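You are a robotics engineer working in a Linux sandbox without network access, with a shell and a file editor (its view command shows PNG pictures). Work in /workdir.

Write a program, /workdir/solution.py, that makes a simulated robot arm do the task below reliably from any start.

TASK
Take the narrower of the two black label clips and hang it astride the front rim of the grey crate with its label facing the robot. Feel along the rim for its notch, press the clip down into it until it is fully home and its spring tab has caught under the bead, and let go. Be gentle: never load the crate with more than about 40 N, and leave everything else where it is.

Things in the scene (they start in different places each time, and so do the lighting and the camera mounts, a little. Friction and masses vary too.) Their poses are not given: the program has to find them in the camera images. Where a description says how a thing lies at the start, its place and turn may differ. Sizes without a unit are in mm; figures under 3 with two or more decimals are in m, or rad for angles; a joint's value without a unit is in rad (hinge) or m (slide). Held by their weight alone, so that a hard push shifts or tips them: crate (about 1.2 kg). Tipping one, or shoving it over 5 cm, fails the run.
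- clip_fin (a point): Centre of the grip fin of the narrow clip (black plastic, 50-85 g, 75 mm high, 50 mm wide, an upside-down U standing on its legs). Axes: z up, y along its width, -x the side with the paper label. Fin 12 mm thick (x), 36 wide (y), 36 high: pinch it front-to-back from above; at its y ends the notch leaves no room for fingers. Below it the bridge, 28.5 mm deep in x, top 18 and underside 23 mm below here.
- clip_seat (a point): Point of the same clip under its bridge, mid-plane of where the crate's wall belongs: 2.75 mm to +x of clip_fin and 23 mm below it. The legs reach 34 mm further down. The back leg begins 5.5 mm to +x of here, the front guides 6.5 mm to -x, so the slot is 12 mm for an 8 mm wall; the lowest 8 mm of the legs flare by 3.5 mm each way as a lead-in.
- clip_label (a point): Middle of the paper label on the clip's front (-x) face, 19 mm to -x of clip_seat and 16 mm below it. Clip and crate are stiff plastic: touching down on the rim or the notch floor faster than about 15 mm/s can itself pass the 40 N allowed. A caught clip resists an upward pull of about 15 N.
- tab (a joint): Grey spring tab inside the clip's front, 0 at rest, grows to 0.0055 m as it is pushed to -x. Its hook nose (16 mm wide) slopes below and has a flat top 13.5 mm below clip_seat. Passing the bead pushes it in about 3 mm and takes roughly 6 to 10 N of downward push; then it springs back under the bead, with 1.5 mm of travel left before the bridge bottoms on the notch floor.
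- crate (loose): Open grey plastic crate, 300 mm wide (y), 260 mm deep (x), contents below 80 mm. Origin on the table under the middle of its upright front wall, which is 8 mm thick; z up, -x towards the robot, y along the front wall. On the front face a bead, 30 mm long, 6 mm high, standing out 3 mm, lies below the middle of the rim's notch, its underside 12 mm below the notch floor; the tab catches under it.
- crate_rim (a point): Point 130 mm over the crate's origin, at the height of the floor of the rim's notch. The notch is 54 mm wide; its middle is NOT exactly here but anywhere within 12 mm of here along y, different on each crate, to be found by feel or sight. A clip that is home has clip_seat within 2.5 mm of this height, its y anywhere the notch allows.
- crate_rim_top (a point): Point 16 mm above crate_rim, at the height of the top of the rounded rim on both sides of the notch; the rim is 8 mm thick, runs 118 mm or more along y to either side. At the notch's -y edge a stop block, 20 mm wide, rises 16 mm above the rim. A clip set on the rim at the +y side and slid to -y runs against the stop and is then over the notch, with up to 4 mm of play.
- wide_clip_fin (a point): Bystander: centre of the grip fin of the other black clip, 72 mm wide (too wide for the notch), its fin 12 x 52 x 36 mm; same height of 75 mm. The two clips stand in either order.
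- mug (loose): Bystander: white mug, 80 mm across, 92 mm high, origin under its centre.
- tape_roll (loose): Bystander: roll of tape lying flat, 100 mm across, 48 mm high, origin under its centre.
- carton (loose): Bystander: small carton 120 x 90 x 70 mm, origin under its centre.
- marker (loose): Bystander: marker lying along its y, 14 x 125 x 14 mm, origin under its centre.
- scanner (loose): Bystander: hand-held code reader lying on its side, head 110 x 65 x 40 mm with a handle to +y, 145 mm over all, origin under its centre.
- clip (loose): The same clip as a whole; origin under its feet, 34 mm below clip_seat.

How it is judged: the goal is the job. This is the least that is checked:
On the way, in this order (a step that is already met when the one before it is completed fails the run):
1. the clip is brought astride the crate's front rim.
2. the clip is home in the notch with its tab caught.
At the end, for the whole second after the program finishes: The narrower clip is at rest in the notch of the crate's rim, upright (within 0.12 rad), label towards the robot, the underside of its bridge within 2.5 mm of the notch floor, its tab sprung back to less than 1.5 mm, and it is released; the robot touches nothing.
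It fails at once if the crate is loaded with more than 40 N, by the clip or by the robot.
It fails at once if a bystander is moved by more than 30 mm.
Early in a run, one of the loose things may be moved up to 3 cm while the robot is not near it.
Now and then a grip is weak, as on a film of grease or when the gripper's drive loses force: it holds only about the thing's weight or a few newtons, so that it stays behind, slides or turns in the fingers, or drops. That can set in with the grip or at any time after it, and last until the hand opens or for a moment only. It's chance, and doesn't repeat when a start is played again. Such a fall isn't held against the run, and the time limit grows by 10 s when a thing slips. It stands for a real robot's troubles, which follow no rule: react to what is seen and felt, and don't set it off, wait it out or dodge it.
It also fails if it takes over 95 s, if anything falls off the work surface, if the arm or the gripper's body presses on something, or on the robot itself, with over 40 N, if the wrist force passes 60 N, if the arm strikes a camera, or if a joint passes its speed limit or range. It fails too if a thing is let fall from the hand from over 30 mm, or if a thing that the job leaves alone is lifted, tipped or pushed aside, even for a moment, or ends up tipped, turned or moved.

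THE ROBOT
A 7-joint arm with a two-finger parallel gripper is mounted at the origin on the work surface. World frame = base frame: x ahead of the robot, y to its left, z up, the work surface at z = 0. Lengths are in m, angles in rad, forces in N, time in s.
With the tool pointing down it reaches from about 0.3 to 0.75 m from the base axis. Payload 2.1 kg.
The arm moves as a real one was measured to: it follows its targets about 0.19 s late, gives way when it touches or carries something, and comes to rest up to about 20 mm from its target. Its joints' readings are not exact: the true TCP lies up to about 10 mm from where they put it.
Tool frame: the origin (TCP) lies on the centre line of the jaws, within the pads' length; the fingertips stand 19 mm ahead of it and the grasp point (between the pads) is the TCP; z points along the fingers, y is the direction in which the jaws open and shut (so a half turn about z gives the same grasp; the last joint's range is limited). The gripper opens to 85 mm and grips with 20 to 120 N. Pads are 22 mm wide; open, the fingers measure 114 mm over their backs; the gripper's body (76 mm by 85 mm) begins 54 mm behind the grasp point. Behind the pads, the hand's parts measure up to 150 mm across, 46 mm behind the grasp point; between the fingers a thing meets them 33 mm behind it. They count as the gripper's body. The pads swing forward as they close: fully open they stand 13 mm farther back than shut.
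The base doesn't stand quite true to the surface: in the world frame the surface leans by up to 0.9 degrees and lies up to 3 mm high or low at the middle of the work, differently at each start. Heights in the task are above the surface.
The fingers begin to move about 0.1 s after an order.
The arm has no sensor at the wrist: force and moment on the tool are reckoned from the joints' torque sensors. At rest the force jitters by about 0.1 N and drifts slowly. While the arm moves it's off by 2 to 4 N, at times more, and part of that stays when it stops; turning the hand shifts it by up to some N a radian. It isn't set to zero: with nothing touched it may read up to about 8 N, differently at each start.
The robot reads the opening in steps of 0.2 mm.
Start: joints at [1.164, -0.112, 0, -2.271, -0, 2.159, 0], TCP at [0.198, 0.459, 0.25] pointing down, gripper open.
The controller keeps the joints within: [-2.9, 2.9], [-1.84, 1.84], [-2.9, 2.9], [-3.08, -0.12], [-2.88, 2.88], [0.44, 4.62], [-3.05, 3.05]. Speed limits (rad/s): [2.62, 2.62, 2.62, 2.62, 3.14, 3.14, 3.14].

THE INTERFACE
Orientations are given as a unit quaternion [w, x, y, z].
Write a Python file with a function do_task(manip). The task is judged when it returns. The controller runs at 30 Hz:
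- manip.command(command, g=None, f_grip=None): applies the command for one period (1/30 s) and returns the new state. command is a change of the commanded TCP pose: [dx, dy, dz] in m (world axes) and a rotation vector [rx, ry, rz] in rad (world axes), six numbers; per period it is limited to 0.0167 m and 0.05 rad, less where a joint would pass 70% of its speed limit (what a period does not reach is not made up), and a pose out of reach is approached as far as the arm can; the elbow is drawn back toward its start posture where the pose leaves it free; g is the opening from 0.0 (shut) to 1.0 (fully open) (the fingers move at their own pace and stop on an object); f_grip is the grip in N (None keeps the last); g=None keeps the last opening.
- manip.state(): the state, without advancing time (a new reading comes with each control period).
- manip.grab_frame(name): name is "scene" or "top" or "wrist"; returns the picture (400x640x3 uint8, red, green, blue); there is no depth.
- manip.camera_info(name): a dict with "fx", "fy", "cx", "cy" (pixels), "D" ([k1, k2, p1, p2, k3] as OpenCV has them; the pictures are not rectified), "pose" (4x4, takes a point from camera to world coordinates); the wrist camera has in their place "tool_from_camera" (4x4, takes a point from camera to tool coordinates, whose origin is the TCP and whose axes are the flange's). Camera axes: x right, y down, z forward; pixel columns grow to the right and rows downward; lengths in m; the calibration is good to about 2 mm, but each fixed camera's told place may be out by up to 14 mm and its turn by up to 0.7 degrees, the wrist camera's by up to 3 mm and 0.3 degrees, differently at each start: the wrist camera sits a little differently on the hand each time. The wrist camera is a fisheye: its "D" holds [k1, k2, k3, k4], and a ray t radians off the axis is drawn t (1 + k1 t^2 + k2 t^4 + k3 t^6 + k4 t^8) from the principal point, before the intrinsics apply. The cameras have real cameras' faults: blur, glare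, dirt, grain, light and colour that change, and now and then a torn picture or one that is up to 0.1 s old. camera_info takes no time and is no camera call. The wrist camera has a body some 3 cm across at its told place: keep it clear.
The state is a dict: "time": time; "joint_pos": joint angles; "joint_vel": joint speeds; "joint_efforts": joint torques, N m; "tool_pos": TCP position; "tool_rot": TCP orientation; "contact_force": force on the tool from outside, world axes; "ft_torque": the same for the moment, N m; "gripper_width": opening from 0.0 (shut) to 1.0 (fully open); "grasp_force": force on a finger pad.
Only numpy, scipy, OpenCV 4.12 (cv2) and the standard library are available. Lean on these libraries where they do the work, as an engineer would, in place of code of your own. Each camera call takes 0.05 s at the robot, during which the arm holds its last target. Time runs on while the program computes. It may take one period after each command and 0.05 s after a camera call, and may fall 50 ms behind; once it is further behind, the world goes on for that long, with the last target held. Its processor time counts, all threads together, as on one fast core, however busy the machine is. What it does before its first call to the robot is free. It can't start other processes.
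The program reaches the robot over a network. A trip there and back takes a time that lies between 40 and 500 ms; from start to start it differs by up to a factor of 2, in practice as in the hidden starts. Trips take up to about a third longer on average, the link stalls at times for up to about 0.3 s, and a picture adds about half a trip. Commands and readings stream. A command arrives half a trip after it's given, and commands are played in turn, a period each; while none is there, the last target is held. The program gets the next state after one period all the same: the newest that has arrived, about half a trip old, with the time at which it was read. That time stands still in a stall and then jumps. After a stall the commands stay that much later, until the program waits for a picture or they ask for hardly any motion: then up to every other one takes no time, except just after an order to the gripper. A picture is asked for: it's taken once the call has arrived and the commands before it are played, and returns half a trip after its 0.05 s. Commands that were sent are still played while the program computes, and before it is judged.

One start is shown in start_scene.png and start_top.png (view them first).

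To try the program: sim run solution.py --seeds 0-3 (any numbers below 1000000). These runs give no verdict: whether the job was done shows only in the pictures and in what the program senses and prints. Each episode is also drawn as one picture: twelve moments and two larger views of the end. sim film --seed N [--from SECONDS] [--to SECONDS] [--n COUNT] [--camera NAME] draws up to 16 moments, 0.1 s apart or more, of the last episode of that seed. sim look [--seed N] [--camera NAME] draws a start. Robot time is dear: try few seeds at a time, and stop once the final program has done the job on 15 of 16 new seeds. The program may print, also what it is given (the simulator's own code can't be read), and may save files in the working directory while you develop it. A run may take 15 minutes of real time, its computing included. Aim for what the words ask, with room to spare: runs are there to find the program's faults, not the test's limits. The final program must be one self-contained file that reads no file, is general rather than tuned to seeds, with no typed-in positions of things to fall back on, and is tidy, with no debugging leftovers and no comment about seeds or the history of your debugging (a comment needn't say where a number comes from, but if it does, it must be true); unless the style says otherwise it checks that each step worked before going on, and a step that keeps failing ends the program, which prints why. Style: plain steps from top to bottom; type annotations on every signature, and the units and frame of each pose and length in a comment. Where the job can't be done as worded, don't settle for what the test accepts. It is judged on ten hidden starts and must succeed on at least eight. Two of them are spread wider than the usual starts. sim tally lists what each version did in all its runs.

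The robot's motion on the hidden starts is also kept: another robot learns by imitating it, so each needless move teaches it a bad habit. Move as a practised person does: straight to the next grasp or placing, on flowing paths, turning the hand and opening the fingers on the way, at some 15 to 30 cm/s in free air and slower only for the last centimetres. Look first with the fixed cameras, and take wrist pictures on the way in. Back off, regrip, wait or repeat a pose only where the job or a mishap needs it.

View /workdir/start_scene.png

View /workdir/start_top.png

```bash
cd /workdir; ls -la; sim --help; sim run --help; sim look --help; sim film --help; nproc; python3 -V
```

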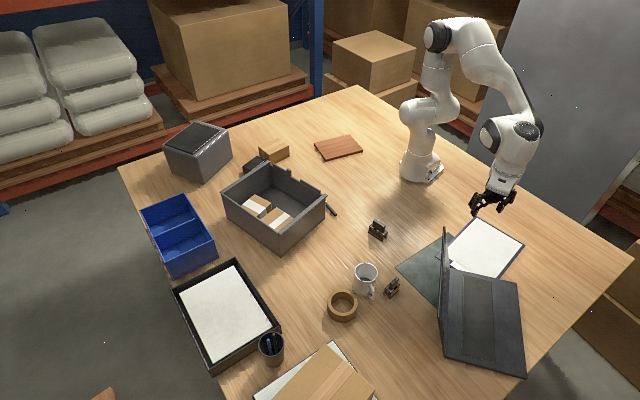

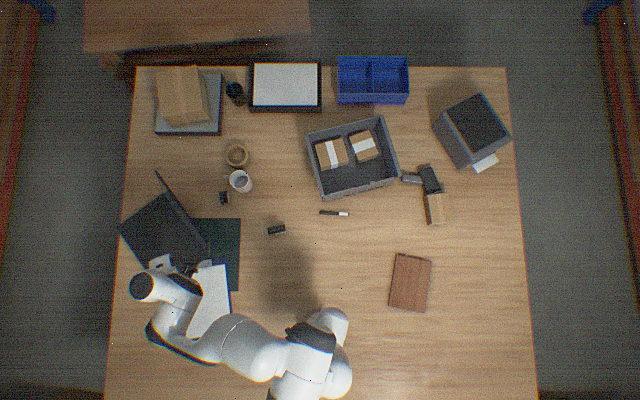

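```text
total 952
drwxr-xr-x  3 agent agent   4096 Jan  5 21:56 .
drwxr-xr-x 23 root  root    4096 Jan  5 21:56 ..
drwxr-xr-x  2 agent agent   4096 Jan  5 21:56 pics
-rw-r--r--  1 agent agent 385260 Jan  1  1970 start_scene.png
-rw-r--r--  1 agent agent 569440 Jan  1  1970 start_top.png
usage: sim [-h] {run,look,film,tally} ...

positional arguments:
  {run,look,film,tally}

options:
  -h, --help            show this help message and exit
usage: sim run [-h] [--seeds SEEDS] [--film] program

positional arguments:
  program

options:
  -h, --help     show this help message and exit
  --seeds SEEDS
  --film
usage: sim look [-h] [--seed SEED] [--camera CAMERA]

options:
  -h, --help       show this help message and exit
  --seed SEED
  --camera CAMERA
usage: sim film [-h] [--seed SEED] [--from START] [--to STOP] [--n N]
                [--camera CAMERA]

options:
  -h, --help       show this help message and exit
  --seed SEED
  --from START
  --to STOP
  --n N
  --camera CAMERA
4
Python 3.13.15
```

```bash
cd /workdir; for s in 0 1 2; do sim look --seed $s; done; sim look --seed 1 --camera wrist; ls pics; sim tally; pip list 2>/dev/null
```

```text
picture: /workdir/pics/look_1.png
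picture: /workdir/pics/look_2.png
picture: /workdir/pics/look_3.png
picture: /workdir/pics/look_4.png
look_1.png
look_2.png
look_3.png
look_4.png
no runs yet
```

View /workdir/pics/look_2.png

View /workdir/pics/look_3.png

View /workdir/pics/look_4.png

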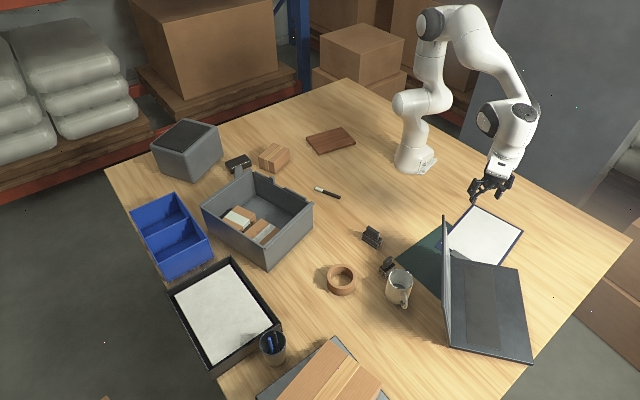

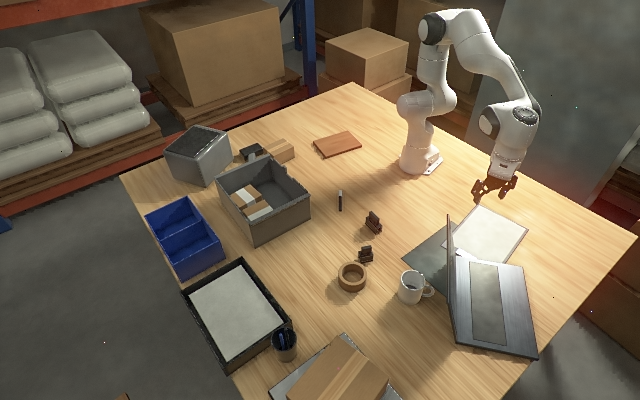

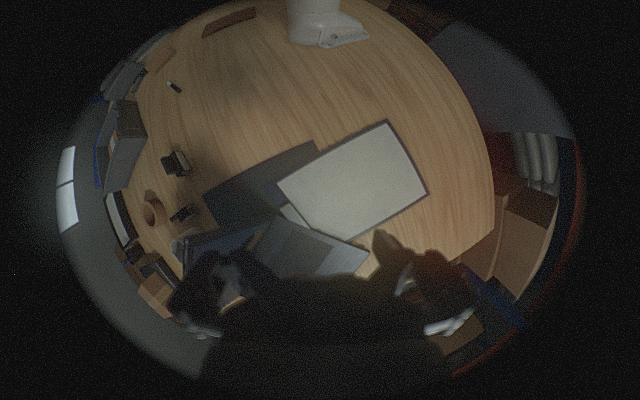

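```bash
cd /workdir; mkdir -p data; cat > probe0.py <<'E'
import numpy as np, pickle, os, time
def do_task(manip):
    d={'info':{n:manip.camera_info(n) for n in('scene','top','wrist')},'st':manip.state()}
    for n in('top','scene','wrist'):
        t=manip.state()['time']; d[n]=manip.grab_frame(n); print(n,t,manip.state()['time'])
    d['top2']=manip.grab_frame('top')
    k=len([f for f in os.listdir('/workdir/data') if f.startswith('s_')])
    pickle.dump(d,open('/workdir/data/s_%d.pkl'%time.time_ns(),'wb'))
    if k==0: print(d['info'],d['st'],os.getcwd())
E
time sim run probe0.py --seeds 0; time sim run probe0.py --seeds 1-11; ls data
```

```text
seed 0: ran (1.82 s)
  peaks (forces smoothed over 0.04 s; joint_speed as a share of its limit): {'wrist_N': 0.03, 'joint_speed': 0.0}
  printed:
    top 0.0 0.1083
    scene 0.1083 0.2333
    wrist 0.2333 0.3667
    {'scene': {'fx': 360.09444444444443, 'fy': 359.6388888888889, 'cx': 323.3777777777778, 'cy': 199.73888888888888, 'D': array([-0.0562 ,  0.06441,  0.0006 ,  0.00081, -0.02084]), 'pose': array([[-0.7959982 ,  0.42409107, -0.43189539,  1.12803917],
           [ 0.60499385,  0.58007305, -0.5454335 ,  0.78968955],
           [ 0.0192174 , -0.69545814, -0.71830959,  1.12424412],
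           [ 0.        ,  0.        ,  0.        ,  1.        ]])}, 'top': {'fx': 366.35, 'fy': 366.46, 'cx': 321.98, 'cy': 193.03, 'D': array([-0.0326 ,  0.03686, -0.00016, -0.00024, -0.01284]), 'pose': array([[-0.01298483, -0.98289481,  0.18370951,  0.27371224],
           [-0.99988328,  0.01424273,  0.00552931, -0.01191427],
           [-0.00805125, -0.18361627, -0.98296503,  1.54664806],
           [ 0.        ,  0.        ,  0.        ,  1.        ]])}, 'wrist': {'fx': 180.91111111111113, 'fy': 161.01111111111112, 'cx': 319.7611111111111, 'cy': 203.8, 'D': array([-0.01477, -0.03108,  0.00975, -0.00104]), 'tool_from_camera': array([[ 5.35226202e-04,  9.62254544e-01,  2.72150523e-01,
            -6.76029607e-02],
           [-9.99999831e-01,  5.76455482e-04, -7.15442143e-05,
             4.31514116e-03],
           [-2.25726406e-04, -2.72150438e-01,  9.62254690e-01,
            -1.22965819e-01],
           [ 0.00000000e+00,  0.00000000e+00,  0.00000000e+00,
             1.00000000e+00]])}} {'time': 0.0, 'joint_pos': array([ 1.16398661e+00, -1.07322855e-01,  2.59299123e-05, -2.27053915e+00,
           -1.58479592e-07,  2.15916803e+00,  2.56035305e-05]), 'joint_vel': array([-0.00075468, -0.00013924, -0.00011233,  0.00022574,  0.00059183,
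            0.0009062 , -0.00030703]), 'joint_efforts': array([  0.35050928, -28.65384337,   0.2260981 ,  23.39454186,
             0.82803931,   2.17670533,  -0.10595451]), 'tool_pos': array([0.19772872, 0.45896588, 0.24829207]), 'tool_rot': array([ 0.0011139 ,  0.83536683,  0.54968915, -0.00169007]), 'contact_force': array([ 1.39120466,  1.4467954 , -2.34510455]), 'ft_torque': array([ 0.17522223, -0.33441334, -0.10311989]), 'grasp_force': 0.0, 'gripper_width': 1.0007259953161591} /workdir
1 run
seed 1: ran (2.02 s)
  peaks (forces smoothed over 0.04 s; joint_speed as a share of its limit): {'wrist_N': 0.05, 'joint_speed': 0.0}
  printed:
    top 0.0 0.125
    scene 0.125 0.3167
    wrist 0.3167 0.4917
seed 2: ran (1.83 s)
  peaks (forces smoothed over 0.04 s; joint_speed as a share of its limit): {'wrist_N': 0.04, 'joint_speed': 0.0}
  printed:
    top 0.0 0.1083
    scene 0.1083 0.2417
    wrist 0.2417 0.375
seed 3: ran (1.97 s)
  peaks (forces smoothed over 0.04 s; joint_speed as a share of its limit): {'wrist_N': 0.04, 'joint_speed': 0.0}
  printed:
    top 0.0 0.1333
    scene 0.1333 0.2917
    wrist 0.2917 0.4583
seed 4: ran (1.98 s)
  peaks (forces smoothed over 0.04 s; joint_speed as a share of its limit): {'wrist_N': 0.05, 'joint_speed': 0.0}
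  printed:
    top 0.0 0.1333
    scene 0.1333 0.3
    wrist 0.3 0.475
seed 5: ran (1.77 s)
  peaks (forces smoothed over 0.04 s; joint_speed as a share of its limit): {'wrist_N': 0.05, 'joint_speed': 0.0}
  printed:
    top 0.0 0.0917
    scene 0.0917 0.2167
    wrist 0.2167 0.3333
seed 6: ran (1.82 s)
  peaks (forces smoothed over 0.04 s; joint_speed as a share of its limit): {'wrist_N': 0.05, 'joint_speed': 0.0}
  printed:
    top 0.0 0.1083
    scene 0.1083 0.2333
    wrist 0.2333 0.3667
seed 7: ran (1.84 s)
  peaks (forces smoothed over 0.04 s; joint_speed as a share of its limit): {'wrist_N': 0.03, 'joint_speed': 0.0}
  printed:
    top 0.0 0.1083
    scene 0.1083 0.2417
    wrist 0.2417 0.3833
seed 8: ran (1.85 s)
  peaks (forces smoothed over 0.04 s; joint_speed as a share of its limit): {'wrist_N': 0.05, 'joint_speed': 0.0}
  printed:
    top 0.0 0.1167
    scene 0.1167 0.25
    wrist 0.25 0.3917
seed 9: ran (1.92 s)
  peaks (forces smoothed over 0.04 s; joint_speed as a share of its limit): {'wrist_N': 0.04, 'joint_speed': 0.0}
  printed:
    top 0.0 0.125
    scene 0.125 0.2833
    wrist 0.2833 0.4333
seed 10: ran (1.77 s)
  peaks (forces smoothed over 0.04 s; joint_speed as a share of its limit): {'wrist_N': 0.05, 'joint_speed': 0.0}
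  printed:
    top 0.0 0.0917
    scene 0.0917 0.225
    wrist 0.225 0.3417
seed 11: ran (1.82 s)
  peaks (forces smoothed over 0.04 s; joint_speed as a share of its limit): {'wrist_N': 0.03, 'joint_speed': 0.0}
  printed:
    top 0.0 0.1
    scene 0.1 0.2333
    wrist 0.2333 0.3583
11 run
s_1799186306044154850.pkl
s_1799186310890192816.pkl
s_1799186311042041105.pkl
s_1799186311846147090.pkl
s_1799186311951034255.pkl
s_1799186316338676393.pkl
s_1799186316822785879.pkl
s_1799186317845655021.pkl
s_1799186317953678728.pkl
s_1799186321493476740.pkl
s_1799186321523715052.pkl
s_1799186322577999726.pkl

real	0m3.794s
user	0m0.030s
sys	0m0.000s

real	0m16.493s
user	0m0.023s
sys	0m0.009s
```

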